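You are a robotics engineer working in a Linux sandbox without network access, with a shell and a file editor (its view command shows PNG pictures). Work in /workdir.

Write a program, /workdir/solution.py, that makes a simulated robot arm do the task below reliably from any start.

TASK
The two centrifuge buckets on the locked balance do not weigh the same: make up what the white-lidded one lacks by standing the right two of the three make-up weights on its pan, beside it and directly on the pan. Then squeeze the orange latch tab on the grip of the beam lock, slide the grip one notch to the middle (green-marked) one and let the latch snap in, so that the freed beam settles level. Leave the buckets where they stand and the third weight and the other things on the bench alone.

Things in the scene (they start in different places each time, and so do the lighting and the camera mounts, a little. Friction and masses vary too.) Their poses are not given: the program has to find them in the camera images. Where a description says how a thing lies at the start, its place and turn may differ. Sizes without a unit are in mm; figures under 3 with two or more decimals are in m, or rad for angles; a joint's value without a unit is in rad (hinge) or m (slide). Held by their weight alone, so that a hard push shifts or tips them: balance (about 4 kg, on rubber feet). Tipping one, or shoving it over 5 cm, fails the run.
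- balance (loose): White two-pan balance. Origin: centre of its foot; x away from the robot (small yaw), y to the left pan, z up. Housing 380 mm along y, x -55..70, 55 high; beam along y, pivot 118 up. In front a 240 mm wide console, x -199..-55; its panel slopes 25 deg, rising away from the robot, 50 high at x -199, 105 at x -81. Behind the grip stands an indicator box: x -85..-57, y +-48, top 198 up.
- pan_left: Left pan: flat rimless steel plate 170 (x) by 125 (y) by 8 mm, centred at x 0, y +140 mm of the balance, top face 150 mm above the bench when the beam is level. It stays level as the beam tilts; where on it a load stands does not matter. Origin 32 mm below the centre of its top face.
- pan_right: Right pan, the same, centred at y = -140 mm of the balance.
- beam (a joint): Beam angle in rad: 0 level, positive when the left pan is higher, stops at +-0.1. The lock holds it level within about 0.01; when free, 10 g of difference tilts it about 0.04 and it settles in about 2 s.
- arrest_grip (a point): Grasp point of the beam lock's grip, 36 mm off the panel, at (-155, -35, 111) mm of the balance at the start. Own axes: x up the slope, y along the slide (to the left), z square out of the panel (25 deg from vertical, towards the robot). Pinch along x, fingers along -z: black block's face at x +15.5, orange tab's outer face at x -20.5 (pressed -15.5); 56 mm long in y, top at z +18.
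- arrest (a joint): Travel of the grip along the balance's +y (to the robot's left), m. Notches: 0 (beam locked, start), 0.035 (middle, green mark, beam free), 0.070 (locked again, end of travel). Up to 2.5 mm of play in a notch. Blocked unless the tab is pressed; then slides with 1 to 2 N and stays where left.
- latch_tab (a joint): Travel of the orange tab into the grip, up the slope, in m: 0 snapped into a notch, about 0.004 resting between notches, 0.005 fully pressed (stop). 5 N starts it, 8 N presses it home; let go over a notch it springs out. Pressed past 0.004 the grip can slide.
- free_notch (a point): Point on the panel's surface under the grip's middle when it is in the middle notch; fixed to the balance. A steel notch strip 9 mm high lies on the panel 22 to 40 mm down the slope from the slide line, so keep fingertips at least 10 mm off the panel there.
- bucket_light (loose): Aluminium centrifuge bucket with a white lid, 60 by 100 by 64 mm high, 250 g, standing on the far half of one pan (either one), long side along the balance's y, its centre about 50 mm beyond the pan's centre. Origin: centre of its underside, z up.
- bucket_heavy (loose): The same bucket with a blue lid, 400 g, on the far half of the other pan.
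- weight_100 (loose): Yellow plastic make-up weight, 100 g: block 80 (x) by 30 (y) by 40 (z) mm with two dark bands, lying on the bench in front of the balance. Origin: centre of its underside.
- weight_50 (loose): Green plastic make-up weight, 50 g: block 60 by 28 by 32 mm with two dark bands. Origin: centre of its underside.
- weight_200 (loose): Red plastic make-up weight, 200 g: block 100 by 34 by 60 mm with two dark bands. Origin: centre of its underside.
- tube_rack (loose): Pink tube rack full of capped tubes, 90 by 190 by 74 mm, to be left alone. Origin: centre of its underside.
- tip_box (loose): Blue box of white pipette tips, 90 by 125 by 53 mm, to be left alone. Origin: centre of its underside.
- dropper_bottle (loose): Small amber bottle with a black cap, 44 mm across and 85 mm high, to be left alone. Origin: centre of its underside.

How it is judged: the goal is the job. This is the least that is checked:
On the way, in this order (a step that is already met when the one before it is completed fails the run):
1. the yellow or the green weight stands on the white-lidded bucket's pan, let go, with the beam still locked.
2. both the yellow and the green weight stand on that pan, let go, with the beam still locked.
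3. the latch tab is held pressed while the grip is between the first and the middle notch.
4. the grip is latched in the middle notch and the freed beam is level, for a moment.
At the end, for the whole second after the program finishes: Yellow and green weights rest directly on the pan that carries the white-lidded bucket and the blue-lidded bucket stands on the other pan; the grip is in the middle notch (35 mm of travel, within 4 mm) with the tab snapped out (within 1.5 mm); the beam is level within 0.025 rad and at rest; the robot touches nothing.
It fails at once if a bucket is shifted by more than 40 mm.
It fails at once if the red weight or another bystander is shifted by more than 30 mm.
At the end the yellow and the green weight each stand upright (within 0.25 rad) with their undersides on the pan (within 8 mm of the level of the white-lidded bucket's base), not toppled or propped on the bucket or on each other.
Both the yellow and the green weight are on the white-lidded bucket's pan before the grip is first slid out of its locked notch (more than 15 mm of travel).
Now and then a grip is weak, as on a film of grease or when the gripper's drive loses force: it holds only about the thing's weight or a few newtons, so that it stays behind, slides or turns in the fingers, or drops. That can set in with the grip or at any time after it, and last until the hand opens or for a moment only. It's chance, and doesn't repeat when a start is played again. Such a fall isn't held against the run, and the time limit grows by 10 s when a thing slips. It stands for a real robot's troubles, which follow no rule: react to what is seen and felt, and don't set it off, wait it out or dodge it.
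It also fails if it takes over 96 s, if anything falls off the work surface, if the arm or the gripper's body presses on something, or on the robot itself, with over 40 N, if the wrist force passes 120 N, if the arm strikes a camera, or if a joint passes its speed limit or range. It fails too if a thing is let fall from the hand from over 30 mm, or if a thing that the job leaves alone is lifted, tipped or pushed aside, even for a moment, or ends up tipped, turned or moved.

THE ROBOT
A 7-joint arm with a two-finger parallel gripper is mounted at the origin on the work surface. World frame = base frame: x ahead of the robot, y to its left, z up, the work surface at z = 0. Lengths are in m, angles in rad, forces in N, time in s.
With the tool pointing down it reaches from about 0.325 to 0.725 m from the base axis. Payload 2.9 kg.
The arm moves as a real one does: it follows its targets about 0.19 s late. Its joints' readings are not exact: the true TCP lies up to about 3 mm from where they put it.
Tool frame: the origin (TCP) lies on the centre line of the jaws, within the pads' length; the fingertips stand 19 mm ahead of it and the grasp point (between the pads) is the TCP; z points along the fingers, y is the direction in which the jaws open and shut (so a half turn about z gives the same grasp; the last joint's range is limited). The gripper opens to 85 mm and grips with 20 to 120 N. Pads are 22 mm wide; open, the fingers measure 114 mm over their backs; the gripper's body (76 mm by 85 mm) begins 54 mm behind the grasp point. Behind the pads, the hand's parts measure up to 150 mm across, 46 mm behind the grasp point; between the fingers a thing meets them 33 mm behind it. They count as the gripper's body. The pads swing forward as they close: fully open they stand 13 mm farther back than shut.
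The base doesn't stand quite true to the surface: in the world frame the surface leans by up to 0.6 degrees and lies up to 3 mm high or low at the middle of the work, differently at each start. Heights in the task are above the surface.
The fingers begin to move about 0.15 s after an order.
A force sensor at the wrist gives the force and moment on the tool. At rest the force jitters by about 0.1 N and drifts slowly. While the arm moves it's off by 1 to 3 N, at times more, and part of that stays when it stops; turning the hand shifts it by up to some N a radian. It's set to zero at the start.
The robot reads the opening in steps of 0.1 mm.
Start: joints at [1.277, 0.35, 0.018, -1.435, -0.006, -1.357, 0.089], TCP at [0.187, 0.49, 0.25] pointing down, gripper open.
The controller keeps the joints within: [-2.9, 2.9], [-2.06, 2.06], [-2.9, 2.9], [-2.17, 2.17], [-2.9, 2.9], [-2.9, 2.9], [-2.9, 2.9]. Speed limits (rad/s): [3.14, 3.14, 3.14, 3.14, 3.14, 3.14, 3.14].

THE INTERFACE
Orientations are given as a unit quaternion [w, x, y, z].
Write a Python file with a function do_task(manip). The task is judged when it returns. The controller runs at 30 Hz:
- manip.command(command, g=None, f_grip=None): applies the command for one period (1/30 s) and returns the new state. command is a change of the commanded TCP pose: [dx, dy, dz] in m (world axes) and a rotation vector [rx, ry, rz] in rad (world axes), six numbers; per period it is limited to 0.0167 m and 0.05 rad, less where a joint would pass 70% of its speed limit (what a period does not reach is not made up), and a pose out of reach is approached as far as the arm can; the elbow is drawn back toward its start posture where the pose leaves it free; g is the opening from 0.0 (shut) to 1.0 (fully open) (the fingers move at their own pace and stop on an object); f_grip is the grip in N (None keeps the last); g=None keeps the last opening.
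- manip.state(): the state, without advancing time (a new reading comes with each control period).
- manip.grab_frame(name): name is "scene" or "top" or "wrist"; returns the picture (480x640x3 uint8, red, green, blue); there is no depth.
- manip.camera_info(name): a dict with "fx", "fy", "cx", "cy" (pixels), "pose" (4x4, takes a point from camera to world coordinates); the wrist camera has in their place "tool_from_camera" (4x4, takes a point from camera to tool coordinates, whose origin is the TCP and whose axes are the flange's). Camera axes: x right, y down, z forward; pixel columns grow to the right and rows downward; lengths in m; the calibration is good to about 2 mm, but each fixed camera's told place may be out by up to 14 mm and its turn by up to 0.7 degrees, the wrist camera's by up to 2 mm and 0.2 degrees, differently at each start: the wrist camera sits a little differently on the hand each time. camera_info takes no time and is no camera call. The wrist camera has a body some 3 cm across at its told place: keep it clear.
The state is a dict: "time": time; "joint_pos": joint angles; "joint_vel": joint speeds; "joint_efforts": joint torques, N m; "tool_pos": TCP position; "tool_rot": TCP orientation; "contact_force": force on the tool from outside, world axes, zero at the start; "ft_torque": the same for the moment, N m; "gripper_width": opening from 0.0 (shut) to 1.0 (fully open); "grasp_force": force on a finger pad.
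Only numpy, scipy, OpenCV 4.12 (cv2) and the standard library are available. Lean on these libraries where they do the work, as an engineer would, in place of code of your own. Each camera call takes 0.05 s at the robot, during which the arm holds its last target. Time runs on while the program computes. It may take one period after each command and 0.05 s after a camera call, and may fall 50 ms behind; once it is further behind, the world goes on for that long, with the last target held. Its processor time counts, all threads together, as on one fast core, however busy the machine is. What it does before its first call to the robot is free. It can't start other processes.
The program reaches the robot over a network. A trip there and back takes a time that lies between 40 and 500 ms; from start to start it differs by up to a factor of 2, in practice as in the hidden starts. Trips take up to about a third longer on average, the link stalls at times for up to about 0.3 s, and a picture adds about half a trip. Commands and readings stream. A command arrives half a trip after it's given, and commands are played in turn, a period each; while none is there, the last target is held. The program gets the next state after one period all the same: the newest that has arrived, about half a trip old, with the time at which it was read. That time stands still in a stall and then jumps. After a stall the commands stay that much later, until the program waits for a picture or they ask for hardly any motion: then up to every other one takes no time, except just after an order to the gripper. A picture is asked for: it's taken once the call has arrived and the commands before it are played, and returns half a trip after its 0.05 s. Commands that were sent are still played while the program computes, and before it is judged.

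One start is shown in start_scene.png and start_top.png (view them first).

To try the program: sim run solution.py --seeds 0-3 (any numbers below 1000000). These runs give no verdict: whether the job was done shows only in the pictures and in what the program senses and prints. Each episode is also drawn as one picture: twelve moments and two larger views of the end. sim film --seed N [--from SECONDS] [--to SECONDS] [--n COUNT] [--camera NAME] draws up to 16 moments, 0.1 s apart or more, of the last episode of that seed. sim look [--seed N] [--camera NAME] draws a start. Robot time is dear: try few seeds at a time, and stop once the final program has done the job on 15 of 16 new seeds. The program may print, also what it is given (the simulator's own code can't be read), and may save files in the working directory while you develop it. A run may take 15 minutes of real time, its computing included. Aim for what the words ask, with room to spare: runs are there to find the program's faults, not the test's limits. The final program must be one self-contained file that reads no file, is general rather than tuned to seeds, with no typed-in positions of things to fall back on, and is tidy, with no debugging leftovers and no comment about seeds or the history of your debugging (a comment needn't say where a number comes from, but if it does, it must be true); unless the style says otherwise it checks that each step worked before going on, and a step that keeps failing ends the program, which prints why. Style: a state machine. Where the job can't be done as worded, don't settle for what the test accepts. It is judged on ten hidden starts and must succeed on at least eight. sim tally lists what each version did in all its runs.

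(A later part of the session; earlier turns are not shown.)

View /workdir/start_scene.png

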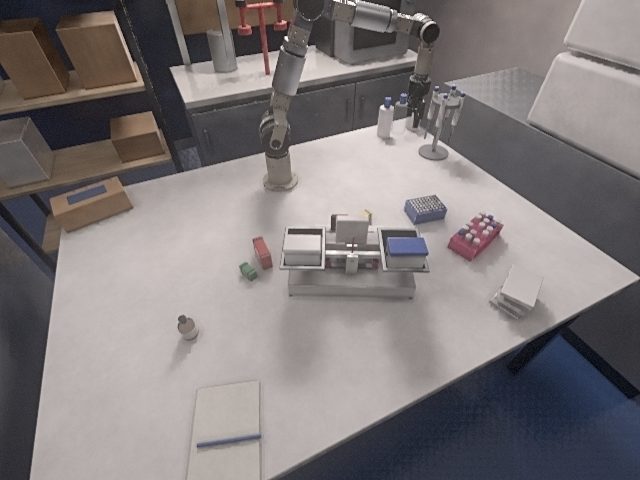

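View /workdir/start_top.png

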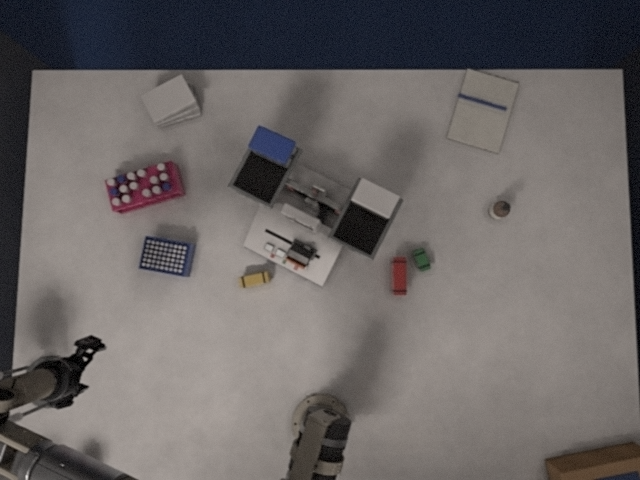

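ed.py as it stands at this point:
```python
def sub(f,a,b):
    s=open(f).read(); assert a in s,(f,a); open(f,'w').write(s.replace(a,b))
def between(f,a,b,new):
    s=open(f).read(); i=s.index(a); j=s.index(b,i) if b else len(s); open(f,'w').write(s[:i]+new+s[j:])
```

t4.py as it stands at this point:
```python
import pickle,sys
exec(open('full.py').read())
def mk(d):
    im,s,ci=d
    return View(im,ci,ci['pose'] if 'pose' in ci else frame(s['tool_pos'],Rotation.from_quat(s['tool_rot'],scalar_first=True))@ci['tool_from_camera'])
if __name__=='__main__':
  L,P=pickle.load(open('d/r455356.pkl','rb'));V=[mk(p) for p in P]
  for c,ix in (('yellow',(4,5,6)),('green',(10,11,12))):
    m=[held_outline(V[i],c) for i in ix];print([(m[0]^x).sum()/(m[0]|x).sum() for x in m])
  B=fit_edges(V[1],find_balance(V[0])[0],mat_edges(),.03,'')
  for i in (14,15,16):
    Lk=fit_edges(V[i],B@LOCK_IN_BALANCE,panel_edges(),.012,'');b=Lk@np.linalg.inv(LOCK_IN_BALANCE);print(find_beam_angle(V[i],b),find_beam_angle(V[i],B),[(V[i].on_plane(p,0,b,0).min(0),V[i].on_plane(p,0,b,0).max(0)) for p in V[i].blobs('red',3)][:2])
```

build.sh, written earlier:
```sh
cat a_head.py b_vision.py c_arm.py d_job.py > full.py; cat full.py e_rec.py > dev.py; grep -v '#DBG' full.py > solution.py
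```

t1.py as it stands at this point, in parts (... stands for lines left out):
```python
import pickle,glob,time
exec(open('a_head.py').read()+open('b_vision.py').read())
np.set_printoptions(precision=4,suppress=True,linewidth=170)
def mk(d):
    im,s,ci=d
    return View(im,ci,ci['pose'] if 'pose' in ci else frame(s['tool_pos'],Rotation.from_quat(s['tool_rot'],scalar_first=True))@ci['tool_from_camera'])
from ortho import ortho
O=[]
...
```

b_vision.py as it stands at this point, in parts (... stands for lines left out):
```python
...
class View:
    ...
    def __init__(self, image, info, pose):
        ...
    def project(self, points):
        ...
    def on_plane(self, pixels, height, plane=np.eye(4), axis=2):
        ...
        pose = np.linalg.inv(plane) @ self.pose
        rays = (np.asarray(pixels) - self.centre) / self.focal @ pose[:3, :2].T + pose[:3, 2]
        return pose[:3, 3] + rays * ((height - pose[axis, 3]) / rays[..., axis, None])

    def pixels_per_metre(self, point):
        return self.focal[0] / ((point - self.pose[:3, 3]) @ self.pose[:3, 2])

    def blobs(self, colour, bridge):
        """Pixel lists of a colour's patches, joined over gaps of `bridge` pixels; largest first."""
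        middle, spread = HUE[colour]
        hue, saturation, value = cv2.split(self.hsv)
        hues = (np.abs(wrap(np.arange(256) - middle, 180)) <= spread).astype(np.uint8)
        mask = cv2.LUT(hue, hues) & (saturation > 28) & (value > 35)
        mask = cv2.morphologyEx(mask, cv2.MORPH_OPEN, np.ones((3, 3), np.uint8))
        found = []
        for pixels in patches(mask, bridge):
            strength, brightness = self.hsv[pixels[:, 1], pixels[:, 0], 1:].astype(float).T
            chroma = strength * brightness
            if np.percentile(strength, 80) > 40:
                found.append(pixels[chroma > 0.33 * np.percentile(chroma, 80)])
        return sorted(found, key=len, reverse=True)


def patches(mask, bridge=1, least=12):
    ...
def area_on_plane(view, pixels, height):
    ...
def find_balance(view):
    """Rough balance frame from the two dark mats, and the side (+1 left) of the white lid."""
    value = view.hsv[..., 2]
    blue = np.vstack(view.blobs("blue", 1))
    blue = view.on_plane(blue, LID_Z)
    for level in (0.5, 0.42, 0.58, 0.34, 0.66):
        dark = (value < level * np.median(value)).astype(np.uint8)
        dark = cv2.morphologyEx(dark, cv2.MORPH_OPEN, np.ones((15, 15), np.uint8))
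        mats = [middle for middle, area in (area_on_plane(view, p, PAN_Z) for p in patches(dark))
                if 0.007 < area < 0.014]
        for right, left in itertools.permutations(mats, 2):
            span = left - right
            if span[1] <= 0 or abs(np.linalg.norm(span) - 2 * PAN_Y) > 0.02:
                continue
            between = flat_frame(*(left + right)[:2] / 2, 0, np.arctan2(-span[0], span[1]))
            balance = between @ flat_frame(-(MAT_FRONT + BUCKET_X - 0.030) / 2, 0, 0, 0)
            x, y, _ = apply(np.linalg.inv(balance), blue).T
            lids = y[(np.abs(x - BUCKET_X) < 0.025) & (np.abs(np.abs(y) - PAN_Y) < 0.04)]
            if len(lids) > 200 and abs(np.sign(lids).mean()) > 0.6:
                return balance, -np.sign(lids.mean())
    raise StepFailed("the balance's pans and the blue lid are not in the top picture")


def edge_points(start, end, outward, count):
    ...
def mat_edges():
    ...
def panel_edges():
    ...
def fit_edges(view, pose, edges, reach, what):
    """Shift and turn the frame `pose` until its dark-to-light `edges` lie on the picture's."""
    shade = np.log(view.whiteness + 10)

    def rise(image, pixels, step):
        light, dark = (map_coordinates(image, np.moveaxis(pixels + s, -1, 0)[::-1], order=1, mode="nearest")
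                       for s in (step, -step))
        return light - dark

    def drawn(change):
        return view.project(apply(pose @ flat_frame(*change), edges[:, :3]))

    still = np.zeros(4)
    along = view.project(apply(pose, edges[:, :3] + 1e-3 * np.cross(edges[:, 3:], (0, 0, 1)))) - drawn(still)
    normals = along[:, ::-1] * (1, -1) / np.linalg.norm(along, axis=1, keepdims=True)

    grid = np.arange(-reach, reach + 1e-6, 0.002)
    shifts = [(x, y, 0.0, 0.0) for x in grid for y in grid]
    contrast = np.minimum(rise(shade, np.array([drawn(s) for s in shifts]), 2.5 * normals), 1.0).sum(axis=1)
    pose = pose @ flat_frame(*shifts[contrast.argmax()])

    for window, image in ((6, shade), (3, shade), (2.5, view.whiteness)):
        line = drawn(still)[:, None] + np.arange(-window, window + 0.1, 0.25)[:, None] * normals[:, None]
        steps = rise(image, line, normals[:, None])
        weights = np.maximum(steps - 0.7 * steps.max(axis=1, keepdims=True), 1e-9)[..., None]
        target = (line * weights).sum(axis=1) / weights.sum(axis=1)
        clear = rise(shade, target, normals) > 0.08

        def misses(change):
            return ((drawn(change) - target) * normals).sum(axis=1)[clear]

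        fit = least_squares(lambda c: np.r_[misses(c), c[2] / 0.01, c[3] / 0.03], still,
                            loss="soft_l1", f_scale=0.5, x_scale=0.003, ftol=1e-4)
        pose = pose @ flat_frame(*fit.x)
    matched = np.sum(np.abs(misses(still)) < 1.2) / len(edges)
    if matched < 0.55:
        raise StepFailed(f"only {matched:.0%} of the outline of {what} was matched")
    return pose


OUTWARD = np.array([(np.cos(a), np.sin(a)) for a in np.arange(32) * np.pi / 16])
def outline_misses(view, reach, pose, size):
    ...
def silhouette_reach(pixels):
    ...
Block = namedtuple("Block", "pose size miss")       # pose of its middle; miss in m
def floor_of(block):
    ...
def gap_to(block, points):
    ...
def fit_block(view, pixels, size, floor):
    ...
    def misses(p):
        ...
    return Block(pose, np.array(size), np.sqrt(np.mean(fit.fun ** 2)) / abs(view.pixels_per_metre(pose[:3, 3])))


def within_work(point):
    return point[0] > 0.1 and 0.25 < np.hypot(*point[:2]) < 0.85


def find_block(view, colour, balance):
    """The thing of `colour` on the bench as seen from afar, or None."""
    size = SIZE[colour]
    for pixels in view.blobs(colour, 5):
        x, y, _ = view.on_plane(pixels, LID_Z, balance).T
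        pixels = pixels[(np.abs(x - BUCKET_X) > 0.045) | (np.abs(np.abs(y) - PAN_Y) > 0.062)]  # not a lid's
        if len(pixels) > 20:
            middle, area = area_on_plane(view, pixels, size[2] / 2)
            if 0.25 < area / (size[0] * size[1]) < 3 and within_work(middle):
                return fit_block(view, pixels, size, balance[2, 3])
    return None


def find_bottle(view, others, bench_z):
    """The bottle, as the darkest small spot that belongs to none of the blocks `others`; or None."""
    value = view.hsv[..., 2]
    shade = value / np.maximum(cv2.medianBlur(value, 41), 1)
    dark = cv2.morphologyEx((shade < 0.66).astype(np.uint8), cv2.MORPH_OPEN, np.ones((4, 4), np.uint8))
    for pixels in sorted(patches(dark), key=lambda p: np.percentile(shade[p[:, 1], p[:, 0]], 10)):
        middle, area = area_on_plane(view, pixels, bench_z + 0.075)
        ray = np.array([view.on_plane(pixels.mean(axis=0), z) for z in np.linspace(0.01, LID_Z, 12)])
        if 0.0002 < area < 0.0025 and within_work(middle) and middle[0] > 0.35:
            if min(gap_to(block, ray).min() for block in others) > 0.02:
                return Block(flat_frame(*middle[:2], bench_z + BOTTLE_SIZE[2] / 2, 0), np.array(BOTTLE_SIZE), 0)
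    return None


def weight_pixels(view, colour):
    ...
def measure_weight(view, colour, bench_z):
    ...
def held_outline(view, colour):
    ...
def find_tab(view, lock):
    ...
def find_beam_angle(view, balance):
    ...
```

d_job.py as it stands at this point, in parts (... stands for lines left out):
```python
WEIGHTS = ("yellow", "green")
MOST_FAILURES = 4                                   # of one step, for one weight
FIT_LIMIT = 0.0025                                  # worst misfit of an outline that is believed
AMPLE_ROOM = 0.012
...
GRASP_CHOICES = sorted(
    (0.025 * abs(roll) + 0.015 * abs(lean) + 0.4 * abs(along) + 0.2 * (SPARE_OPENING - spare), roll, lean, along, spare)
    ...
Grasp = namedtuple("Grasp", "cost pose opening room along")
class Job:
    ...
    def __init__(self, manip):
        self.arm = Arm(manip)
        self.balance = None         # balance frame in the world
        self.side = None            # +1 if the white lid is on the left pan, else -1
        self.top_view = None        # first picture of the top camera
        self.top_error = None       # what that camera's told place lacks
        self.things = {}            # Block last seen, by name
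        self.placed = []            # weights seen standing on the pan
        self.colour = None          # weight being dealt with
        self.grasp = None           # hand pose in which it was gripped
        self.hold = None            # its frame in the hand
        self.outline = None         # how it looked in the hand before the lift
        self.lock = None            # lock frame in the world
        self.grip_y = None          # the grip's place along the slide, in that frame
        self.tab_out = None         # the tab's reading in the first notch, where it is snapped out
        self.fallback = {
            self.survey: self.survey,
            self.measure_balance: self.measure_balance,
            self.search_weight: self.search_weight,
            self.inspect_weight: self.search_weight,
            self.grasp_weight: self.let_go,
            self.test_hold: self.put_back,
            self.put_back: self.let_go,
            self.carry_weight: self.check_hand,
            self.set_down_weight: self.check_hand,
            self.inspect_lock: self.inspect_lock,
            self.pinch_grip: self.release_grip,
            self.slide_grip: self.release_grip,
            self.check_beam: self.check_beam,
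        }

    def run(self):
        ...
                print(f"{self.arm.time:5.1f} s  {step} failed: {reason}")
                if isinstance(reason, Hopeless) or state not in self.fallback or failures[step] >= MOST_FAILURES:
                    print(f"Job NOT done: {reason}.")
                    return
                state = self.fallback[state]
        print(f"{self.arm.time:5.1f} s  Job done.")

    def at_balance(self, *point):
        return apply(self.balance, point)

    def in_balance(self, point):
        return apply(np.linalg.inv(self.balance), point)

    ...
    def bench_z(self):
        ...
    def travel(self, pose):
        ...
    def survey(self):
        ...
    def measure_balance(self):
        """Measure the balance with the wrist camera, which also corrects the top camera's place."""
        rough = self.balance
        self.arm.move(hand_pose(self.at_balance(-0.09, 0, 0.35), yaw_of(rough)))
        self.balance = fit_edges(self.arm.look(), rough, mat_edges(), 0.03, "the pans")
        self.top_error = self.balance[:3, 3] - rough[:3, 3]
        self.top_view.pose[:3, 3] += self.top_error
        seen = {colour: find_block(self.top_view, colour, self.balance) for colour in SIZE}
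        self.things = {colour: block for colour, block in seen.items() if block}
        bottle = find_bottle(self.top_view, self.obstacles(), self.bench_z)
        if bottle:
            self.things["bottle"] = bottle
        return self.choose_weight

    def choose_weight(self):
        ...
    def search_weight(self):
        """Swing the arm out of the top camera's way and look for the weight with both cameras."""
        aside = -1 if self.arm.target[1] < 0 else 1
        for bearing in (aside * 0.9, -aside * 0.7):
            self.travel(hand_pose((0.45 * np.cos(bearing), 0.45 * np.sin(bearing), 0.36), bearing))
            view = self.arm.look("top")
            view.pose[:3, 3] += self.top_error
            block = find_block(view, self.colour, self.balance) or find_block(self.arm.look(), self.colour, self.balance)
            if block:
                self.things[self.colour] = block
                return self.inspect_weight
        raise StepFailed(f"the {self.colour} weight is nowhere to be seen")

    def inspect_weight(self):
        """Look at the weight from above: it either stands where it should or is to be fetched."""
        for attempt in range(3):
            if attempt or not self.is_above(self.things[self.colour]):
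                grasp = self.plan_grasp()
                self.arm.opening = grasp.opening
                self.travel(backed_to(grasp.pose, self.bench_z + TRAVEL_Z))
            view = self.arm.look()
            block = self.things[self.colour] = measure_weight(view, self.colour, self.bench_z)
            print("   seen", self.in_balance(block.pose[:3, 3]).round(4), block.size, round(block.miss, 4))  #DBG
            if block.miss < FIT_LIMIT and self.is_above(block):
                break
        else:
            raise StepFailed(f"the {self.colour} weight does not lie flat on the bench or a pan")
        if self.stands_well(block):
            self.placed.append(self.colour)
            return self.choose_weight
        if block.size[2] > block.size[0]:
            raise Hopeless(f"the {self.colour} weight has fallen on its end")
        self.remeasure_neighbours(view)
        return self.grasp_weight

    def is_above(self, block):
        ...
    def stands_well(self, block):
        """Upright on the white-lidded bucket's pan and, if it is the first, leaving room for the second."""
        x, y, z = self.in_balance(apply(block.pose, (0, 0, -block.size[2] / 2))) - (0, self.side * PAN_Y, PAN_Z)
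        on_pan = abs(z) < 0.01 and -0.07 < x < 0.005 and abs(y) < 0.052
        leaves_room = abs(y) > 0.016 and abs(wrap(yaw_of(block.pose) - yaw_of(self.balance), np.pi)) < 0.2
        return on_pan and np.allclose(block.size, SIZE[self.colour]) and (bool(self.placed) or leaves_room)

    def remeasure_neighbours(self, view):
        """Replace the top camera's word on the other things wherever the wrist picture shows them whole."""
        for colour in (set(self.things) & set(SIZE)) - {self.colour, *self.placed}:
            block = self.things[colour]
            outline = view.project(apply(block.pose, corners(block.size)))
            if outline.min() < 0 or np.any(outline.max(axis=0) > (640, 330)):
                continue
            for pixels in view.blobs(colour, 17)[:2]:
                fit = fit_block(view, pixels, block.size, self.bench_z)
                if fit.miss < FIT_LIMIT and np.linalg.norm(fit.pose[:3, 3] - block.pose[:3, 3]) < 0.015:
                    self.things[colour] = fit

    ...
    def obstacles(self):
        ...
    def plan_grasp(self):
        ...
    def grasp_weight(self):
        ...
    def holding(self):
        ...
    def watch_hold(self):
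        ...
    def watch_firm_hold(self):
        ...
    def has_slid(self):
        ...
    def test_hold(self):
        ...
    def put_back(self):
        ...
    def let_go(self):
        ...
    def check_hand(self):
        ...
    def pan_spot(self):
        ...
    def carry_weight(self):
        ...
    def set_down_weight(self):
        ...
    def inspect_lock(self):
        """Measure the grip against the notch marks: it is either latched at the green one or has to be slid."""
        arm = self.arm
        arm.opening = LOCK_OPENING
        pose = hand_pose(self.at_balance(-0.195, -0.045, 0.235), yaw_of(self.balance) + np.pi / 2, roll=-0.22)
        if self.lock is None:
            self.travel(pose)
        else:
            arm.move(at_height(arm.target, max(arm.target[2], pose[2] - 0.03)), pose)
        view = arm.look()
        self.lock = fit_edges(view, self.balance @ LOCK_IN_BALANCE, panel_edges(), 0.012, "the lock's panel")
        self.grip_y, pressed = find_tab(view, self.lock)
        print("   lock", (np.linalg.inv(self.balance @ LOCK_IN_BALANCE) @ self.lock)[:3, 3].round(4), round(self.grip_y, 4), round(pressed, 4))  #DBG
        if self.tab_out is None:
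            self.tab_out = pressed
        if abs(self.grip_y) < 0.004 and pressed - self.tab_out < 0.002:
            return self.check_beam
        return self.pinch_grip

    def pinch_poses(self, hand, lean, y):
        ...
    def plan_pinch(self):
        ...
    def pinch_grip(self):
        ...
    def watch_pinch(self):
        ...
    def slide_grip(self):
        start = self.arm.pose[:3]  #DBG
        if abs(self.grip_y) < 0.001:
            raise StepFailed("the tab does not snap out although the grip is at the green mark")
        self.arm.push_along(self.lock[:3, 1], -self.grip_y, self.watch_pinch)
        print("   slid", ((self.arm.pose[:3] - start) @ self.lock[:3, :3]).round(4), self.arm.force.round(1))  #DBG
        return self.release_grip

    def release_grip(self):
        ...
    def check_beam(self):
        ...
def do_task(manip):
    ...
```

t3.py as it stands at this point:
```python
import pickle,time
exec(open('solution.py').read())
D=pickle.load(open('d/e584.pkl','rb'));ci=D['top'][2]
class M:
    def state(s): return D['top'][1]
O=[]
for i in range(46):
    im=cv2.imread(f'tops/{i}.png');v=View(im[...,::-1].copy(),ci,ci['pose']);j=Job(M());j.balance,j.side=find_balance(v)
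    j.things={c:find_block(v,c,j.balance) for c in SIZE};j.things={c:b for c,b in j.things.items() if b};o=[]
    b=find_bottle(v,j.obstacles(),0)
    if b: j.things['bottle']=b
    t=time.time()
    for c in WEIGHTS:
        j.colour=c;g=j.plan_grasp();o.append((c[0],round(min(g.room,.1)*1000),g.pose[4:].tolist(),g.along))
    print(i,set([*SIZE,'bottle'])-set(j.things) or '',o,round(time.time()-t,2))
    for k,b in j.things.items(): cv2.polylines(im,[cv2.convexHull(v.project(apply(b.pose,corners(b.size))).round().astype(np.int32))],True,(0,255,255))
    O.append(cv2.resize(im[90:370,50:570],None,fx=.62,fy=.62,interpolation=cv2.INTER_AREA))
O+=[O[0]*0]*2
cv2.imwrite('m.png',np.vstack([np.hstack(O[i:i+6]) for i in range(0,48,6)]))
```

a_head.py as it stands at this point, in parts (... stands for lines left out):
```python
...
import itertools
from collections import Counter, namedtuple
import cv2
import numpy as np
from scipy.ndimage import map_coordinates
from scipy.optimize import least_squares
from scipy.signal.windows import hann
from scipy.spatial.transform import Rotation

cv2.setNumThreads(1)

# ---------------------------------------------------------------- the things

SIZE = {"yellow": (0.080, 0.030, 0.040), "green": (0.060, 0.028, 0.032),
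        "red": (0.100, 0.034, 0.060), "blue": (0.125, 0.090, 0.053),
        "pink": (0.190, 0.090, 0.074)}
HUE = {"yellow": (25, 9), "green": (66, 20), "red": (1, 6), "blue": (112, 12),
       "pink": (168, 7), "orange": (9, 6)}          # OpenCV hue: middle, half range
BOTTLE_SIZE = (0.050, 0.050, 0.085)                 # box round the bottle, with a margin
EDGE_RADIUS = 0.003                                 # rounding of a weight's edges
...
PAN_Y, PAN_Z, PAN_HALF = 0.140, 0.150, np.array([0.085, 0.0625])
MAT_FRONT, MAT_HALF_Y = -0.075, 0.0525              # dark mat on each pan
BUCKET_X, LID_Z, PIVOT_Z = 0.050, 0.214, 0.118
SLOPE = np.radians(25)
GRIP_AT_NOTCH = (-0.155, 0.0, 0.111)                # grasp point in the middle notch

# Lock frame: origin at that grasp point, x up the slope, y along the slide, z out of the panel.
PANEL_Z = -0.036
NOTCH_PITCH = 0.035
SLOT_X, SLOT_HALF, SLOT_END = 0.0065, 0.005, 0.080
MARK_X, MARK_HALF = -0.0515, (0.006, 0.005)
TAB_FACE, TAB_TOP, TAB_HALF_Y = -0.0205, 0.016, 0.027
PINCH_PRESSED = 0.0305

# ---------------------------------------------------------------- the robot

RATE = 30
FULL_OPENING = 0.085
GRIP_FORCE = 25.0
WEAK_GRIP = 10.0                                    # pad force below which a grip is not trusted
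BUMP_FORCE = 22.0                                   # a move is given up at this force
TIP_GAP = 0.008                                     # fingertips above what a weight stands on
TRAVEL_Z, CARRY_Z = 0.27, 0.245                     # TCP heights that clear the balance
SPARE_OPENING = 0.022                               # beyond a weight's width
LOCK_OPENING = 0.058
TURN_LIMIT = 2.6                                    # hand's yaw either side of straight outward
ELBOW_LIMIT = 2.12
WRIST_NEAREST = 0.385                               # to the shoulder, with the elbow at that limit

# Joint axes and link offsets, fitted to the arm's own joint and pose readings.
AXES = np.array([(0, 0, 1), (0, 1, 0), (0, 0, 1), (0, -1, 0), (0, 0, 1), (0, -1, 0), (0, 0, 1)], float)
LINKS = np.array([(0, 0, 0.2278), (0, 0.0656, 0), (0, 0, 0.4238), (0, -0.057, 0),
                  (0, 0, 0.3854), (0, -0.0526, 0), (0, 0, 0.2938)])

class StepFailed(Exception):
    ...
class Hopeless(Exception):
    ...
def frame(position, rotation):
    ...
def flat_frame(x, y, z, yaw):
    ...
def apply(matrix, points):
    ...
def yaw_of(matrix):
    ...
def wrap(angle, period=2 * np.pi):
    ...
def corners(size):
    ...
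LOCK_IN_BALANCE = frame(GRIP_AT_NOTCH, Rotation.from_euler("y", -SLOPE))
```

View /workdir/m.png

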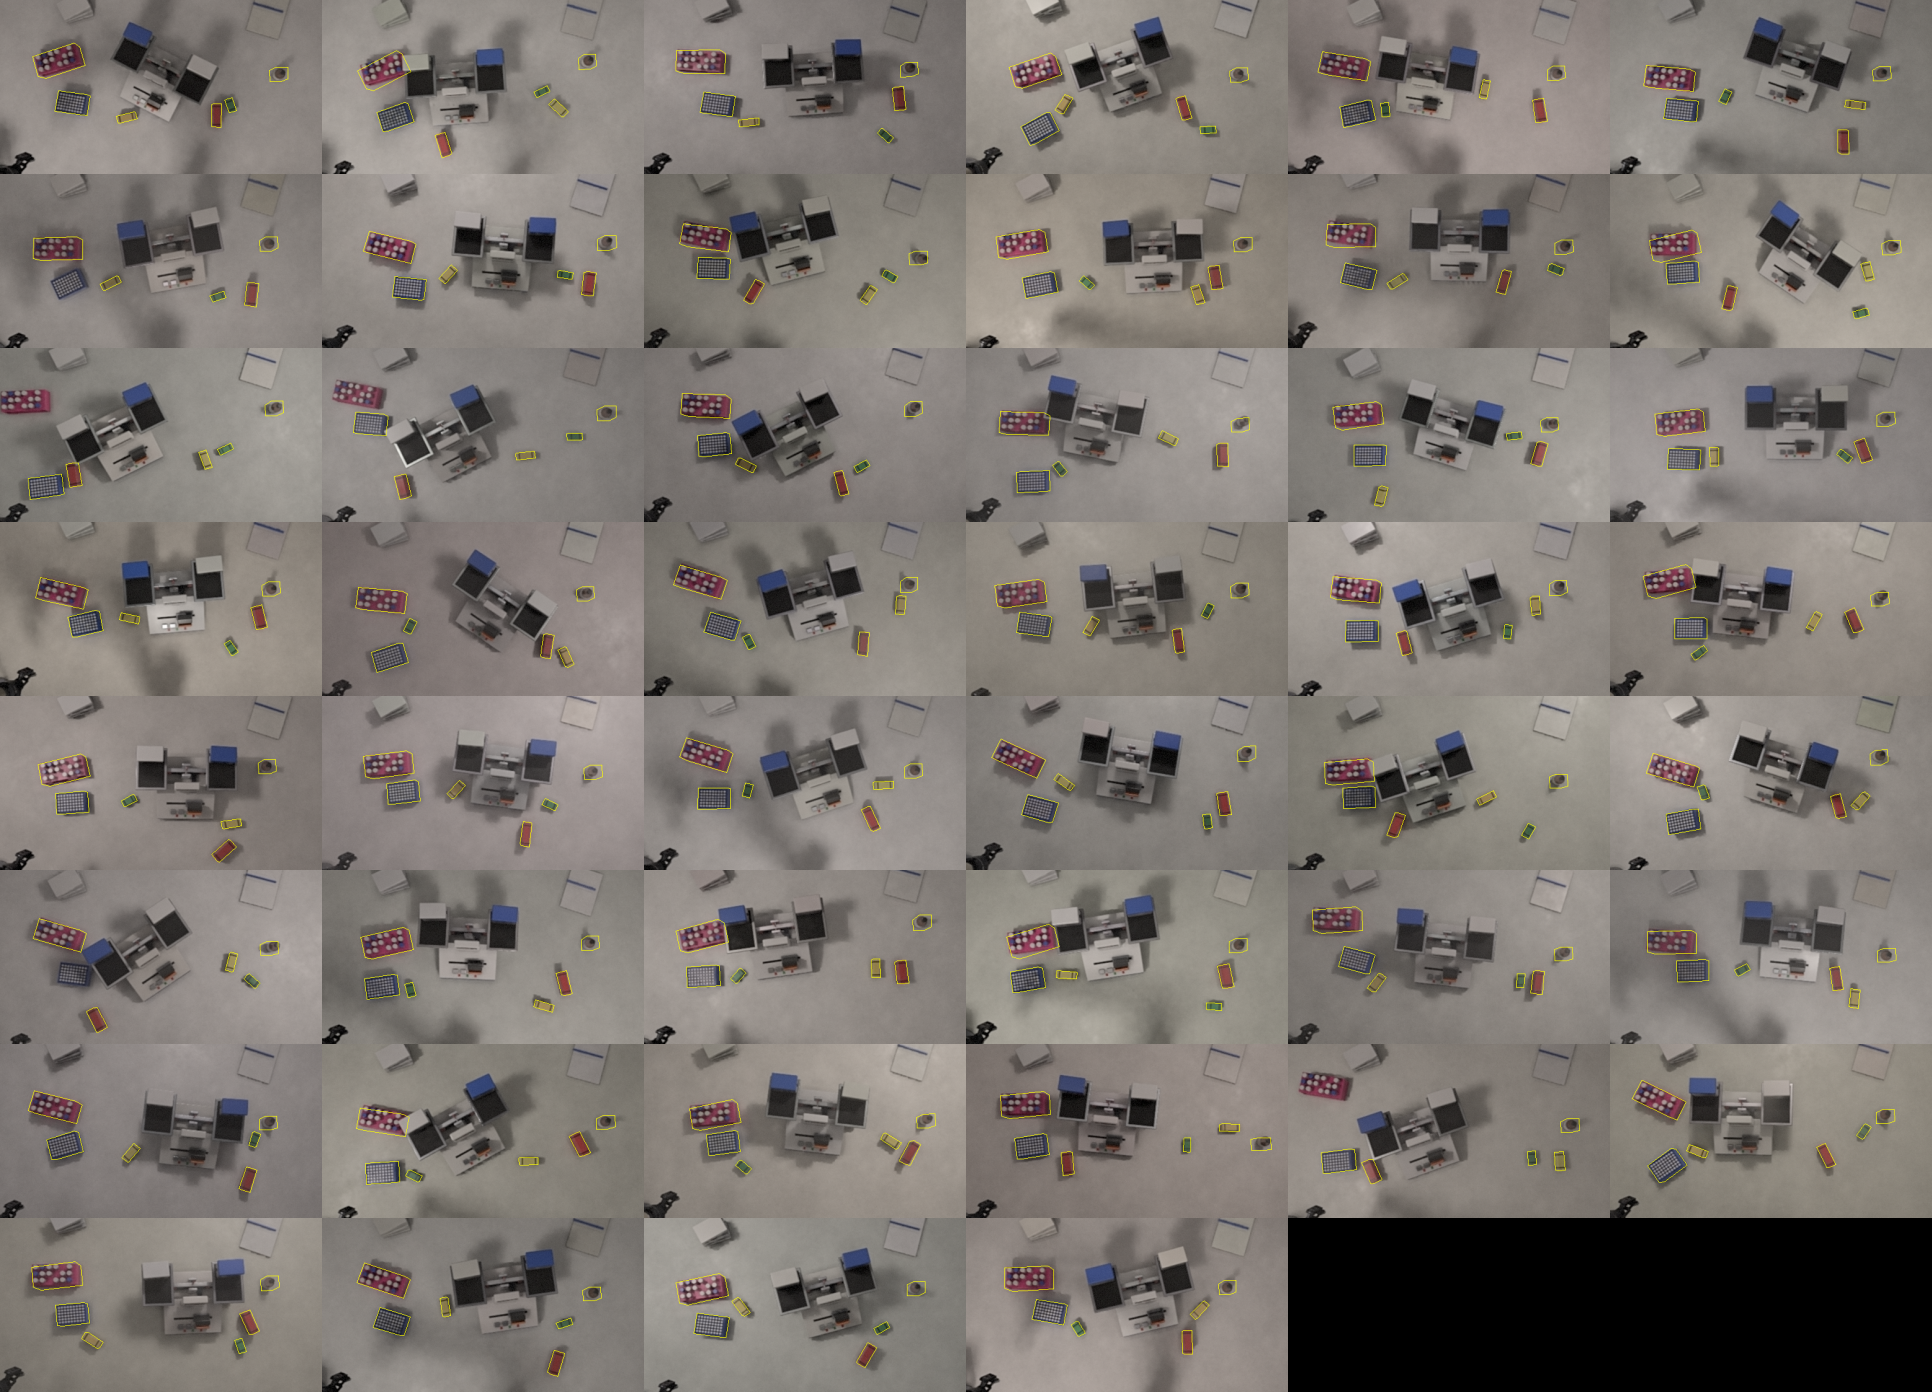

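```bash
cd /workdir; python3 - <<'E'
from ed import *
between('b_vision.py','def find_block','def find_bottle','''def find_block(view, colour, bench_z):
    """The thing of `colour` on the bench as seen from afar, or None."""
    size = SIZE[colour]
    for pixels in view.blobs(colour, 5):
        middle, area = area_on_plane(view, pixels, size[2] / 2)
        if 0.25 < area / (size[0] * size[1]) < 3 and within_work(middle):
            return fit_block(view, pixels, size, bench_z)
    return None


''')
sub('b_vision.py','    def blobs(self','''    def ignore(self, points):
        """Take the colour out of the part of the picture that `points` span."""
        inside = np.zeros(self.whiteness.shape, np.uint8)
        cv2.fillConvexPoly(inside, cv2.convexHull(self.project(points).round().astype(np.int32)), 1)
        self.hsv[inside > 0, 1] = 0

    def blobs(self''')
sub('d_job.py','''        seen = {colour: find_block(self.top_view, colour, self.balance)''','''        blue_bucket = corners((0.080, 0.120, 0.064)) + (BUCKET_X, -self.side * PAN_Y, (PAN_Z + LID_Z) / 2)
        self.top_view.ignore(apply(self.balance, blue_bucket))
        seen = {colour: find_block(self.top_view, colour, self.bench_z)''')
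sub('d_job.py','self.colour, self.balance)','self.colour, self.bench_z)')
sub('t3.py','j.things={c:find_block(v,c,j.balance)','v.ignore(apply(j.balance,corners((0.080, 0.120, 0.064)) + (BUCKET_X, -j.side * PAN_Y, (PAN_Z + LID_Z) / 2)));j.things={c:find_block(v,c,0)')
E
sh build.sh; python3 t3.py | grep '{'
cat > f_inject.py <<'E'

_watch=Job.watch_hold; _carry=Job.carry_weight; _t=[None]
def carry_weight(self):
    d=DELAY[self.colour]; _t[0]=self.arm.time+d.pop(0) if d else None; return _carry(self)
def watch_hold(self):
    if _t[0] and self.arm.time>_t[0]:
        _t[0]=None; m=self.arm.manip; c=m.command; n=[5]; w=self.arm.state['gripper_width']; print('   INJECT',self.in_balance(self.arm.pose[:3]).round(3))
        def cmd(a,g=None,f_grip=None):
            n[0]-=1; return c(a,g=w+0.03 if n[0]>0 else g,f_grip=f_grip)
        m.command=cmd
    _watch(self)
Job.watch_hold=watch_hold; Job.carry_weight=carry_weight
E
(cat dev.py f_inject.py; echo 'DELAY=dict(yellow=[0.7,1.3],green=[0.7,1.3,1.5])') > inj.py; sim run inj.py --seeds 5,8
```

```text
12 {'pink'} [('y', 26, [0.0, 0.0], 0), ('g', 60, [0.0, 0.0], 0)] 0.01
13 {'pink'} [('y', 84, [0.0, 0.0], 0), ('g', 85, [0.0, 0.0], 0)] 0.01
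40 {'pink'} [('y', 52, [0.0, 0.0], 0), ('g', 49, [0.0, 0.0], 0)] 0.01
seed 5: ran (24.35 s, 0.15 s of it while the program computed)
  peaks (forces smoothed over 0.04 s; joint_speed as a share of its limit): {'wrist_N': 5.18, 'joint_speed': 0.24}
  printed:
      0.0 s  survey
      0.1 s  measure_balance
      4.2 s  choose_weight
      4.2 s  inspect_weight yellow
       seen [-0.1044 -0.3094  0.02  ] [0.08 0.03 0.04] 0.0006
      7.2 s  grasp_weight yellow
       room 0.057 turn -1.0 [0. 0.] 0 0.052
       seen [-0.103  -0.3088  0.02  ] [0.08 0.03 0.04] 0.0005
       width 0.0295 25.8 [ 1.1 -1.6  2.8]
     11.9 s  test_hold yellow
       slid? 0.021 18.9
     13.4 s  carry_weight yellow
       INJECT [-0.102 -0.309  0.089]
     14.4 s  carry_weight yellow failed: the yellow weight slipped out of the hand
     14.4 s  check_hand yellow
     14.4 s  let_go yellow
     15.2 s  inspect_weight yellow
       seen [-0.0502 -0.3441  0.015 ] [0.08 0.04 0.03] 0.0004
       seen [-0.0506 -0.345   0.015 ] [0.08 0.04 0.03] 0.0003
     18.3 s  grasp_weight yellow
       room 0.013 turn -1.06 [ 0.   -0.15] 0 0.062
       seen [-0.0496 -0.3442  0.015 ] [0.08 0.04 0.03] 0.0004
       width 0.0393 26.2 [ 1.4 -1.1  2.6]
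     23.0 s  grasp_weight yellow failed: the yellow weight has fallen on its side, and its top and underside look alike
    Job NOT done: the yellow weight has fallen on its side, and its top and underside look alike.
    saved 15280
seed 8: ran (34.81 s, 0.12 s of it while the program computed)
  peaks (forces smoothed over 0.04 s; joint_speed as a share of its limit): {'wrist_N': 6.13, 'joint_speed': 0.25}
  printed:
      0.0 s  survey
      0.1 s  measure_balance
      4.0 s  choose_weight
      4.0 s  inspect_weight yellow
       seen [-0.3498 -0.2734  0.02  ] [0.08 0.03 0.04] 0.0005
      6.9 s  grasp_weight yellow
       room 0.0855 turn 0.09 [0. 0.] 0 0.052
       seen [-0.3491 -0.2728  0.02  ] [0.08 0.03 0.04] 0.0004
       width 0.0295 27.1 [0.3 2.3 2.6]
     11.6 s  test_hold yellow
       slid? 0.015 19.9
     13.3 s  carry_weight yellow
       INJECT [-0.349 -0.273  0.085]
     14.3 s  carry_weight yellow failed: the yellow weight slipped out of the hand
     14.3 s  check_hand yellow
     14.3 s  let_go yellow
     15.2 s  inspect_weight yellow
       seen [-0.3905 -0.2342  0.02  ] [0.08 0.03 0.04] 0.0009
       seen [-0.3893 -0.2347  0.02  ] [0.08 0.03 0.04] 0.0005
     18.2 s  grasp_weight yellow
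       room 0.1203 turn 0.08 [0. 0.] 0 0.052
       seen [-0.3883 -0.2338  0.02  ] [0.08 0.03 0.04] 0.0004
       width 0.0295 26.7 [0.2 2.3 2.5]
     22.5 s  test_hold yellow
       slid? 0.019 26.3
     24.1 s  carry_weight yellow
       INJECT [-0.377 -0.232  0.227]
     25.7 s  carry_weight yellow failed: the yellow weight slipped out of the hand
     25.7 s  check_hand yellow
     25.7 s  let_go yellow
     26.6 s  inspect_weight yellow
       seen [-0.3764 -0.2144  0.015 ] [0.08 0.04 0.03] 0.0007
     28.3 s  grasp_weight yellow
       room 0.1254 turn 0.43 [0. 0.] 0 0.062
       seen [-0.3743 -0.2122  0.015 ] [0.08 0.04 0.03] 0.0004
       width 0.0398 3.2 [-0.7  1.5  0.3]
     33.4 s  grasp_weight yellow failed: the yellow weight has fallen on its side, and its top and underside look alike
    Job NOT done: the yellow weight has fallen on its side, and its top and underside look alike.
    saved 75334
seed 5 drawn, picture: /workdir/pics/film_17_5.png
seed 8 drawn, picture: /workdir/pics/film_17_8.png
2 run
```

```bash
cd /workdir; sim run dev.py --seeds 100-105 > o1.txt; grep -v -E "choose_weight|survey|measure_bal|test_hold (y|g)[a-z]*$|drawn" o1.txt | cut -c1-150
```

```text
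seed 100: ran (59.33 s, 0.18 s of it while the program computed)
  peaks (forces smoothed over 0.04 s; joint_speed as a share of its limit): {'wrist_N': 21.63, 'joint_speed': 0.46}
  printed:
      4.0 s  inspect_weight yellow
       seen [-0.1752  0.2388  0.02  ] [0.08 0.03 0.04] 0.0006
      6.5 s  grasp_weight yellow
       room 0.0278 turn 0.45 [0. 0.] 0 0.052
       seen [-0.1757  0.239   0.02  ] [0.08 0.03 0.04] 0.0008
       width 0.0295 27.5 [0.5 0.5 5.2]
       slid? 0.014 26.9
     12.2 s  carry_weight yellow
     17.0 s  set_down_weight yellow
       slid? 0.081 26.9
       touch -0.001 [-1.3  0.8  5.4]
     22.1 s  inspect_weight yellow
       seen [-0.0377 -0.1094  0.17  ] [0.08 0.03 0.04] 0.0004
     22.2 s  inspect_weight green
       seen [-0.2588 -0.341   0.016 ] [0.06  0.028 0.032] 0.0005
     24.7 s  grasp_weight green
       room 0.0356 turn 1.42 [0. 0.] 0 0.05
       seen [-0.259  -0.3416  0.016 ] [0.06  0.028 0.032] 0.0006
       width 0.0275 26.9 [0.2 0.1 4.1]
       slid? 0.014 26.4
     30.6 s  carry_weight green
     33.8 s  set_down_weight green
       slid? 0.045 26.4
       touch -0.002 [-1.2  0.9  5.8]
     38.2 s  inspect_weight green
       seen [-0.0365 -0.1689  0.166 ] [0.06  0.028 0.032] 0.0004
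     38.3 s  inspect_lock
       lock [-0.0006 -0.0009  0.0005] -0.0342 0.0001
     41.8 s  pinch_grip
       pinch [-0.025 -1.     0.35 ]
       pinch 0.03 [-0.5  1.3 11.9] [-0.0006  0.0009 -0.    ]
     48.3 s  slide_grip
       slid [ 0.0004  0.0342 -0.0002] [-6.9  0.6 19.5]
     51.0 s  release_grip
     52.9 s  inspect_lock
       lock [-0.0015 -0.001  -0.    ] 0.0015 0.0005
     57.2 s  check_beam
     58.0 s  grip +1.5 mm from the green mark, beam at -0.006 rad
     58.0 s  Job done.
    saved 56444
seed 101: ran (60.58 s, 0.47 s of it while the program computed)
  peaks (forces smoothed over 0.04 s; joint_speed as a share of its limit): {'wrist_N': 18.26, 'joint_speed': 0.55}
  printed:
      4.4 s  inspect_weight yellow
       seen [0.0059 0.2748 0.02  ] [0.08 0.03 0.04] 0.0007
      7.2 s  grasp_weight yellow
       room 0.0275 turn 1.22 [0. 0.] 0 0.052
       seen [0.0065 0.275  0.02  ] [0.08 0.03 0.04] 0.0006
       width 0.0295 27.1 [-0.2  0.2  1.6]
       slid? 0.011 26.7
     13.7 s  carry_weight yellow
     17.4 s  set_down_weight yellow
       slid? 0.031 26.7
       touch -0.0001 [-0.3  0.1  5.3]
     22.0 s  inspect_weight yellow
       seen [-0.0392  0.1119  0.17  ] [0.08 0.03 0.04] 0.0003
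     22.2 s  inspect_weight green
       seen [-0.2807 -0.1578  0.016 ] [0.06  0.028 0.032] 0.0007
     24.6 s  grasp_weight green
       room 0.0156 turn 1.21 [-0.28  0.  ] 0 0.05
       seen [-0.2797 -0.1564  0.016 ] [0.06  0.028 0.032] 0.0004
       width 0.0305 23.5 [ 0.1 -0.4  0.4]
       slid? 0.021 23.2
     31.1 s  carry_weight green
     35.0 s  set_down_weight green
       slid? 0.051 23.2
       touch -0.0015 [0.4 0.3 4.8]
     39.3 s  inspect_weight green
       seen [-0.0374  0.1718  0.166 ] [0.06  0.028 0.032] 0.0003
     39.5 s  inspect_lock
       lock [-0.0015  0.0004 -0.003 ] -0.0344 -0.0004
     42.9 s  pinch_grip
       pinch [-0.124 -1.     0.2  ]
       pinch 0.03 [-3.8 -1.2 17.6] [0.0003 0.0002 0.0016]
     49.5 s  slide_grip
       slid [ 0.0004  0.0349 -0.0002] [ 0.7 -1.9 10.5]
     52.1 s  release_grip
     54.0 s  inspect_lock
       lock [-0.001   0.0002 -0.0032] 0.0008 0.0
     58.2 s  check_beam
     59.2 s  grip +0.8 mm from the green mark, beam at -0.002 rad
     59.2 s  Job done.
    saved 1302
seed 102: ran (62.72 s, 0.38 s of it while the program computed)
  peaks (forces smoothed over 0.04 s; joint_speed as a share of its limit): {'wrist_N': 15.56, 'joint_speed': 0.52}
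  printed:
      3.9 s  inspect_weight yellow
       seen [-0.2527 -0.2282  0.02  ] [0.08 0.03 0.04] 0.0005
      6.4 s  grasp_weight yellow
       room 0.0624 turn 0.24 [0. 0.] 0 0.052
       seen [-0.2505 -0.227   0.02  ] [0.08 0.03 0.04] 0.0005
       width 0.0295 27.9 [ 0.1 -0.5  5.2]
       slid? 0.014 27.3
     12.2 s  carry_weight yellow
     16.9 s  set_down_weight yellow
       slid? 0.046 27.2
       touch 0.0012 [-1.   0.5  5. ]
     20.9 s  inspect_weight yellow
       seen [-0.0379  0.1112  0.17  ] [0.08 0.03 0.04] 0.0004
     21.1 s  inspect_weight green
       seen [-0.277  -0.3687  0.016 ] [0.06  0.028 0.032] 0.0007
     24.4 s  grasp_weight green
       room inf turn 0.9 [0. 0.] 0 0.05
       seen [-0.2754 -0.3685  0.016 ] [0.06  0.028 0.032] 0.0009
       width 0.0275 27.3 [0.2 0.3 4.6]
       slid? 0.03 26.7
     30.6 s  carry_weight green
     35.8 s  set_down_weight green
       slid? 0.142 26.6
       touch 0.0026 [-0.5  0.6  4.4]
     41.4 s  inspect_weight green
       seen [-0.0376  0.1708  0.166 ] [0.06  0.028 0.032] 0.0004
     41.7 s  inspect_lock
       lock [-0.0033  0.0016 -0.0013] -0.036 0.0001
     44.9 s  pinch_grip
       pinch [-0.056 -1.     0.5  ]
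       pinch 0.03 [ 0.8 -1.6 12.5] [0.0005 0.0002 0.0014]
     51.5 s  slide_grip
       slid [ 0.0005  0.0359 -0.    ] [-1.4 -1.2 15.3]
     54.2 s  release_grip
     56.0 s  inspect_lock
       lock [-0.0034  0.0016 -0.0013] 0.0011 0.0003
     60.5 s  check_beam
     61.3 s  grip +1.1 mm from the green mark, beam at +0.001 rad
     61.3 s  Job done.
    saved 34315
seed 103: ran (60.2 s, 0.42 s of it while the program computed)
  peaks (forces smoothed over 0.04 s; joint_speed as a share of its limit): {'wrist_N': 22.83, 'joint_speed': 0.44}
  printed:
      3.9 s  inspect_weight yellow
       seen [-0.169   0.3083  0.02  ] [0.08 0.03 0.04] 0.0005
      6.3 s  grasp_weight yellow
       room 0.024 turn -0.08 [0. 0.] 0 0.052
       seen [-0.1693  0.3091  0.02  ] [0.08 0.03 0.04] 0.0004
       width 0.0295 26.9 [ 0.1 -0.3  2.7]
       slid? 0.019 26.5
     12.2 s  carry_weight yellow
     17.2 s  set_down_weight yellow
       slid? 0.043 26.5
       touch -0.0004 [ 0.3 -0.2  4.6]
     23.0 s  inspect_weight yellow
       seen [-0.0387 -0.1089  0.17  ] [0.08 0.03 0.04] 0.0004
     23.4 s  inspect_weight green
       seen [-0.1895 -0.4194  0.016 ] [0.06  0.028 0.032] 0.0006
     25.9 s  grasp_weight green
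       room inf turn 0.68 [0. 0.] 0 0.05
       seen [-0.1887 -0.4191  0.016 ] [0.06  0.028 0.032] 0.0006
       width 0.0274 27.0 [-0.4 -0.3  3.5]
       slid? 0.017 26.6
     31.9 s  carry_weight green
     35.4 s  set_down_weight green
       slid? 0.048 26.6
       touch 0.0006 [-0.4  0.2  4.7]
     39.8 s  inspect_weight green
       seen [-0.0377 -0.1681  0.166 ] [0.06  0.028 0.032] 0.0005
     40.0 s  inspect_lock
       lock [-0.0004  0.0004 -0.0023] -0.0352 -0.0007
     43.3 s  pinch_grip
       pinch [-0.029 -1.     0.35 ]
       pinch 0.0299 [-7.3  0.3  8.6] [-0.0019 -0.0003 -0.0002]
     50.0 s  slide_grip
       slid [ 0.0006  0.0354 -0.0002] [-11.3   0.7  19.1]
     51.8 s  release_grip
     53.7 s  inspect_lock
       lock [-0.0016  0.0004 -0.0029] 0.001 -0.0
     57.9 s  check_beam
     58.8 s  grip +1.0 mm from the green mark, beam at -0.001 rad
     58.8 s  Job done.
    saved 37257
seed 104: ran (58.32 s, 0.28 s of it while the program computed)
  peaks (forces smoothed over 0.04 s; joint_speed as a share of its limit): {'wrist_N': 13.46, 'joint_speed': 0.47}
  printed:
      3.8 s  inspect_weight yellow
       seen [-0.1352 -0.3179  0.02  ] [0.08 0.03 0.04] 0.0006
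      6.3 s  grasp_weight yellow
       room 0.0177 turn 1.15 [-0.28  0.  ] 0 0.052
       seen [-0.1354 -0.3159  0.02  ] [0.08 0.03 0.04] 0.0004
       width 0.0351 23.6 [-1.3  0.4  4.7]
       slid? 0.016 22.7
     12.3 s  carry_weight yellow
     15.6 s  set_down_weight yellow
       slid? 0.05 22.8
       touch -0.0011 [-1.   0.3  4.9]
     19.7 s  inspect_weight yellow
       seen [-0.0385 -0.1111  0.17  ] [0.08 0.03 0.04] 0.0006
     19.9 s  inspect_weight green
       seen [-0.2438  0.2466  0.016 ] [0.06  0.028 0.032] 0.0007
     22.6 s  grasp_weight green
       room 0.0146 turn -0.6 [0. 0.] 0 0.05
       seen [-0.2461  0.2474  0.016 ] [0.06  0.028 0.032] 0.0007
       width 0.0274 27.1 [-0.2 -0.   2.7]
       slid? 0.013 26.7
     28.8 s  carry_weight green
     33.8 s  set_down_weight green
       slid? 0.042 26.7
       touch -0.0033 [-1.4  0.2  6. ]
     38.7 s  inspect_weight green
       seen [-0.0361 -0.1697  0.166 ] [0.06  0.028 0.032] 0.0007
     38.8 s  inspect_lock
       lock [-0.0013 -0.0009 -0.0005] -0.0355 0.0002
     42.0 s  pinch_grip
       pinch [-0.017  1.     0.5  ]
       pinch 0.03 [0.4 0.2 5.2] [0.0009 0.     0.0006]
     46.6 s  slide_grip
       slid [ 0.0005  0.0359 -0.0001] [ 0.9 -0.4  8.3]
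     51.6 s  release_grip
     53.5 s  inspect_lock
       lock [-0.003  -0.0013 -0.0008] 0.0002 0.0006
     56.2 s  check_beam
     57.0 s  grip +0.2 mm from the green mark, beam at -0.003 rad
     57.0 s  Job done.
    saved 84214
seed 105: ran (63.54 s, 0.16 s of it while the program computed)
  peaks (forces smoothed over 0.04 s; joint_speed as a share of its limit): {'wrist_N': 19.79, 'joint_speed': 0.53}
  printed:
      3.6 s  inspect_weight yellow
       seen [-0.3334 -0.4469  0.02  ] [0.08 0.03 0.04] 0.0005
      6.7 s  grasp_weight yellow
       room inf turn 2.39 [0. 0.] 0 0.052
       seen [-0.333  -0.4474  0.02  ] [0.08 0.03 0.04] 0.0002
       width 0.0295 28.2 [-0.4 -0.3  1.8]
       slid? 0.009 28.0
     12.7 s  carry_weight yellow
     18.2 s  set_down_weight yellow
       slid? 0.06 28.0
       touch -0.0025 [ 0.8 -1.1  2.6]
     23.0 s  inspect_weight yellow
       seen [-0.0385  0.1113  0.17  ] [0.08 0.03 0.04] 0.0006
     23.1 s  inspect_weight green
       seen [-0.252  -0.2374  0.016 ] [0.06  0.028 0.032] 0.0005
     26.1 s  grasp_weight green
       room 0.072 turn 1.0 [0. 0.] 0 0.05
       seen [-0.2513 -0.2369  0.016 ] [0.06  0.028 0.032] 0.0003
       width 0.0275 27.2 [ 1.  -0.6  2.7]
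       slid? 0.008 26.8
     31.8 s  carry_weight green
     36.4 s  set_down_weight green
       slid? 0.034 26.7
       touch -0.0019 [ 0.1 -1.   4.6]
     40.7 s  inspect_weight green
       seen [-0.0365  0.1705  0.166 ] [0.06  0.028 0.032] 0.0004
     40.9 s  inspect_lock
       lock [-0.0018  0.0028 -0.0011] -0.035 0.0008
     44.2 s  pinch_grip
       pinch [-0.098 -1.     0.2  ]
       pinch 0.03 [-3.3 -2.7 10.1] [-0.0009 -0.0012  0.0009]
     50.8 s  slide_grip
       slid [ 0.0005  0.0353 -0.0001] [-0.8 -2.2 10. ]
     55.4 s  release_grip
     57.2 s  inspect_lock
       lock [-0.0024  0.0029 -0.0013] -0.0004 0.0011
     61.4 s  check_beam
     62.2 s  grip -0.4 mm from the green mark, beam at -0.001 rad
     62.2 s  Job done.
    saved 65085
6 run
```

```bash
cd /workdir; python3 - <<'E'
from ed import *
sub('a_head.py','TURN_LIMIT = 2.6 ','TURN_LIMIT = 2.5 ')
sub('a_head.py','# to the shoulder, with the elbow at that limit','# nearer the shoulder than this, the elbow nears its stop')
sub('a_head.py','''# ---------------------------------------------------------------- the things
''','''# ---------------------------------------------------------------- the things
# Sizes of the mats, slot, marks and tab were measured in wrist pictures.
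''')
sub('a_head.py','PINCH_PRESSED = 0.0305','PINCH_PRESSED = 0.0305                              # jaws\' width with the tab pressed home\nSLIDE_GOAL = -0.0007                                # a little short, as the grip tends to run on')
sub('b_vision.py','''    blue = np.vstack(view.blobs("blue", 1))
    blue = view.on_plane(blue, LID_Z)
''','''    blue = view.on_plane(np.vstack([np.empty((0, 2)), *view.blobs("blue", 1)]), LID_Z)
''')
sub('d_job.py','''        if abs(self.grip_y) < 0.001:
            raise StepFailed("the tab does not snap out although the grip is at the green mark")
''','')
sub('d_job.py','self.lock[:3, 1], -self.grip_y,','self.lock[:3, 1], SLIDE_GOAL - self.grip_y,')
sub('d_job.py','''            return self.check_beam
        return self.pinch_grip''','''            return self.check_beam
        self.count_attempt("latch the grip in the middle notch")
        return self.pinch_grip''')
sub('d_job.py','''        self.remeasure_neighbours(view)
        return''','''        self.count_attempt(f"stand the {self.colour} weight on the pan")
        self.remeasure_neighbours(view)
        return''')
sub('d_job.py','''    def at_balance(self''','''    def count_attempt(self, aim):
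        self.attempts[aim] += 1
        if self.attempts[aim] > MOST_FAILURES:
            raise Hopeless(f"{MOST_FAILURES} attempts to {aim} have failed")

    def at_balance(self''')
sub('d_job.py','''        self.fallback = {''','''        self.attempts = Counter()   # by aim
        self.fallback = {''')
sub('d_job.py','''            self.placed.append(self.colour)
''','''            self.placed = [colour for colour in self.placed if self.is_unmoved(view, colour)] + [self.colour]
''')
sub('d_job.py','''    def remeasure_neighbours''','''    def is_unmoved(self, view, colour):
        block, blobs = self.things[colour], view.blobs(colour, 17)
        if blobs:
            now = fit_block(view, blobs[0], block.size, floor_of(block))
            print("   other", round(now.miss, 4), (now.pose[:3, 3] - block.pose[:3, 3]).round(4))  #DBG
            if now.miss < FIT_LIMIT and np.linalg.norm(now.pose[:3, 3] - block.pose[:3, 3]) < 0.01:
                return True
        self.count_attempt("stand one weight on the pan without moving the other")
        return False

    def remeasure_neighbours''')
E
sh build.sh; cat > t8.py <<'E'
from t4 import *
import glob
src=open('full.py').read().replace('    if matched < 0.55','    global MM; MM=matched\n    if matched < 0.55'); exec(src)
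for f in glob.glob('d/r*.pkl'):
    if '455356' in f: continue
    L,P=pickle.load(open(f,'rb'));t=np.array([l[0]['time'] for l in L]);g=np.array([l[0]['grasp_force'] for l in L]);w=np.array([l[0]['gripper_width'] for l in L]);o=np.array([l[2]['g'] for l in L])
    q=np.array([l[0]['joint_pos'] for l in L])
    weak=(o==0)&(w>.3)&(w<.49)&(g<15);weak=np.convolve(weak,np.ones(4),'same')>=4
    V=[mk(p) for p in P];B=fit_edges(V[1],find_balance(V[0])[0],mat_edges(),.03,'');m=[MM];oth=[]
    for p,v in zip(P,V):
        if 'pose' in p[2]: continue
        x=apply(np.linalg.inv(B),p[1]['tool_pos'])
        if np.linalg.norm(x-(-.195,-.045,.235))<.01 and len(m)<4: fit_edges(v,B@LOCK_IN_BALANCE,panel_edges(),.012,'');m.append(MM)
        if x[2]>.26 and abs(abs(x[1])-.17)<.015 and x[0]>-.09: oth.append(round(fit_block(v,v.blobs('yellow',17)[0],SIZE['yellow'],B[2,3]+.15).miss*1e3,2))
    print(f,'weak',t[weak][[0,-1]] if weak.any() else '', np.round(m,2),oth,'q4',q[:,3].min().round(2),'q7',np.abs(q[:,6]).max().round(2))
E
python3 t8.py
```

```text
d/r89789.pkl weak  [1.] [] q4 -1.91 q7 0.86
d/r76742.pkl weak  [1. 1. 1. 1.] [np.float64(0.28)] q4 -2.13 q7 1.42
d/r73328.pkl weak  [1.   0.97 0.95 1.  ] [np.float64(0.27)] q4 -2.03 q7 0.95
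d/r36872.pkl weak  [1.   1.   0.98 1.  ] [np.float64(1.96)] q4 -2.16 q7 1.86
d/r54784.pkl weak  [1. 1. 1. 1.] [] q4 -2.13 q7 2.25
d/r1302.pkl weak  [1. 1. 1. 1.] [np.float64(0.38)] q4 -2.11 q7 2.34
d/r37257.pkl weak  [1.   0.95 1.   0.98] [np.float64(2.26)] q4 -2.07 q7 1.45
d/r65085.pkl weak  [1. 1. 1. 1.] [np.float64(0.5)] q4 -2.01 q7 2.31
d/r75334.pkl weak [32.9333 33.    ] [1.] [] q4 -2.07 q7 0.37
d/r34315.pkl weak  [1.   1.   0.98 1.  ] [np.float64(0.33)] q4 -2.05 q7 1.67
d/r78963.pkl weak [10.95   38.2583] [1.] [] q4 -2.17 q7 2.25
d/r56444.pkl weak  [1. 1. 1. 1.] [np.float64(2.19)] q4 -2.07 q7 1.56
d/r15280.pkl weak  [1.] [] q4 -1.6 q7 1.29
d/r84214.pkl weak  [1. 1. 1. 1.] [np.float64(1.68)] q4 -2.11 q7 1.01
```

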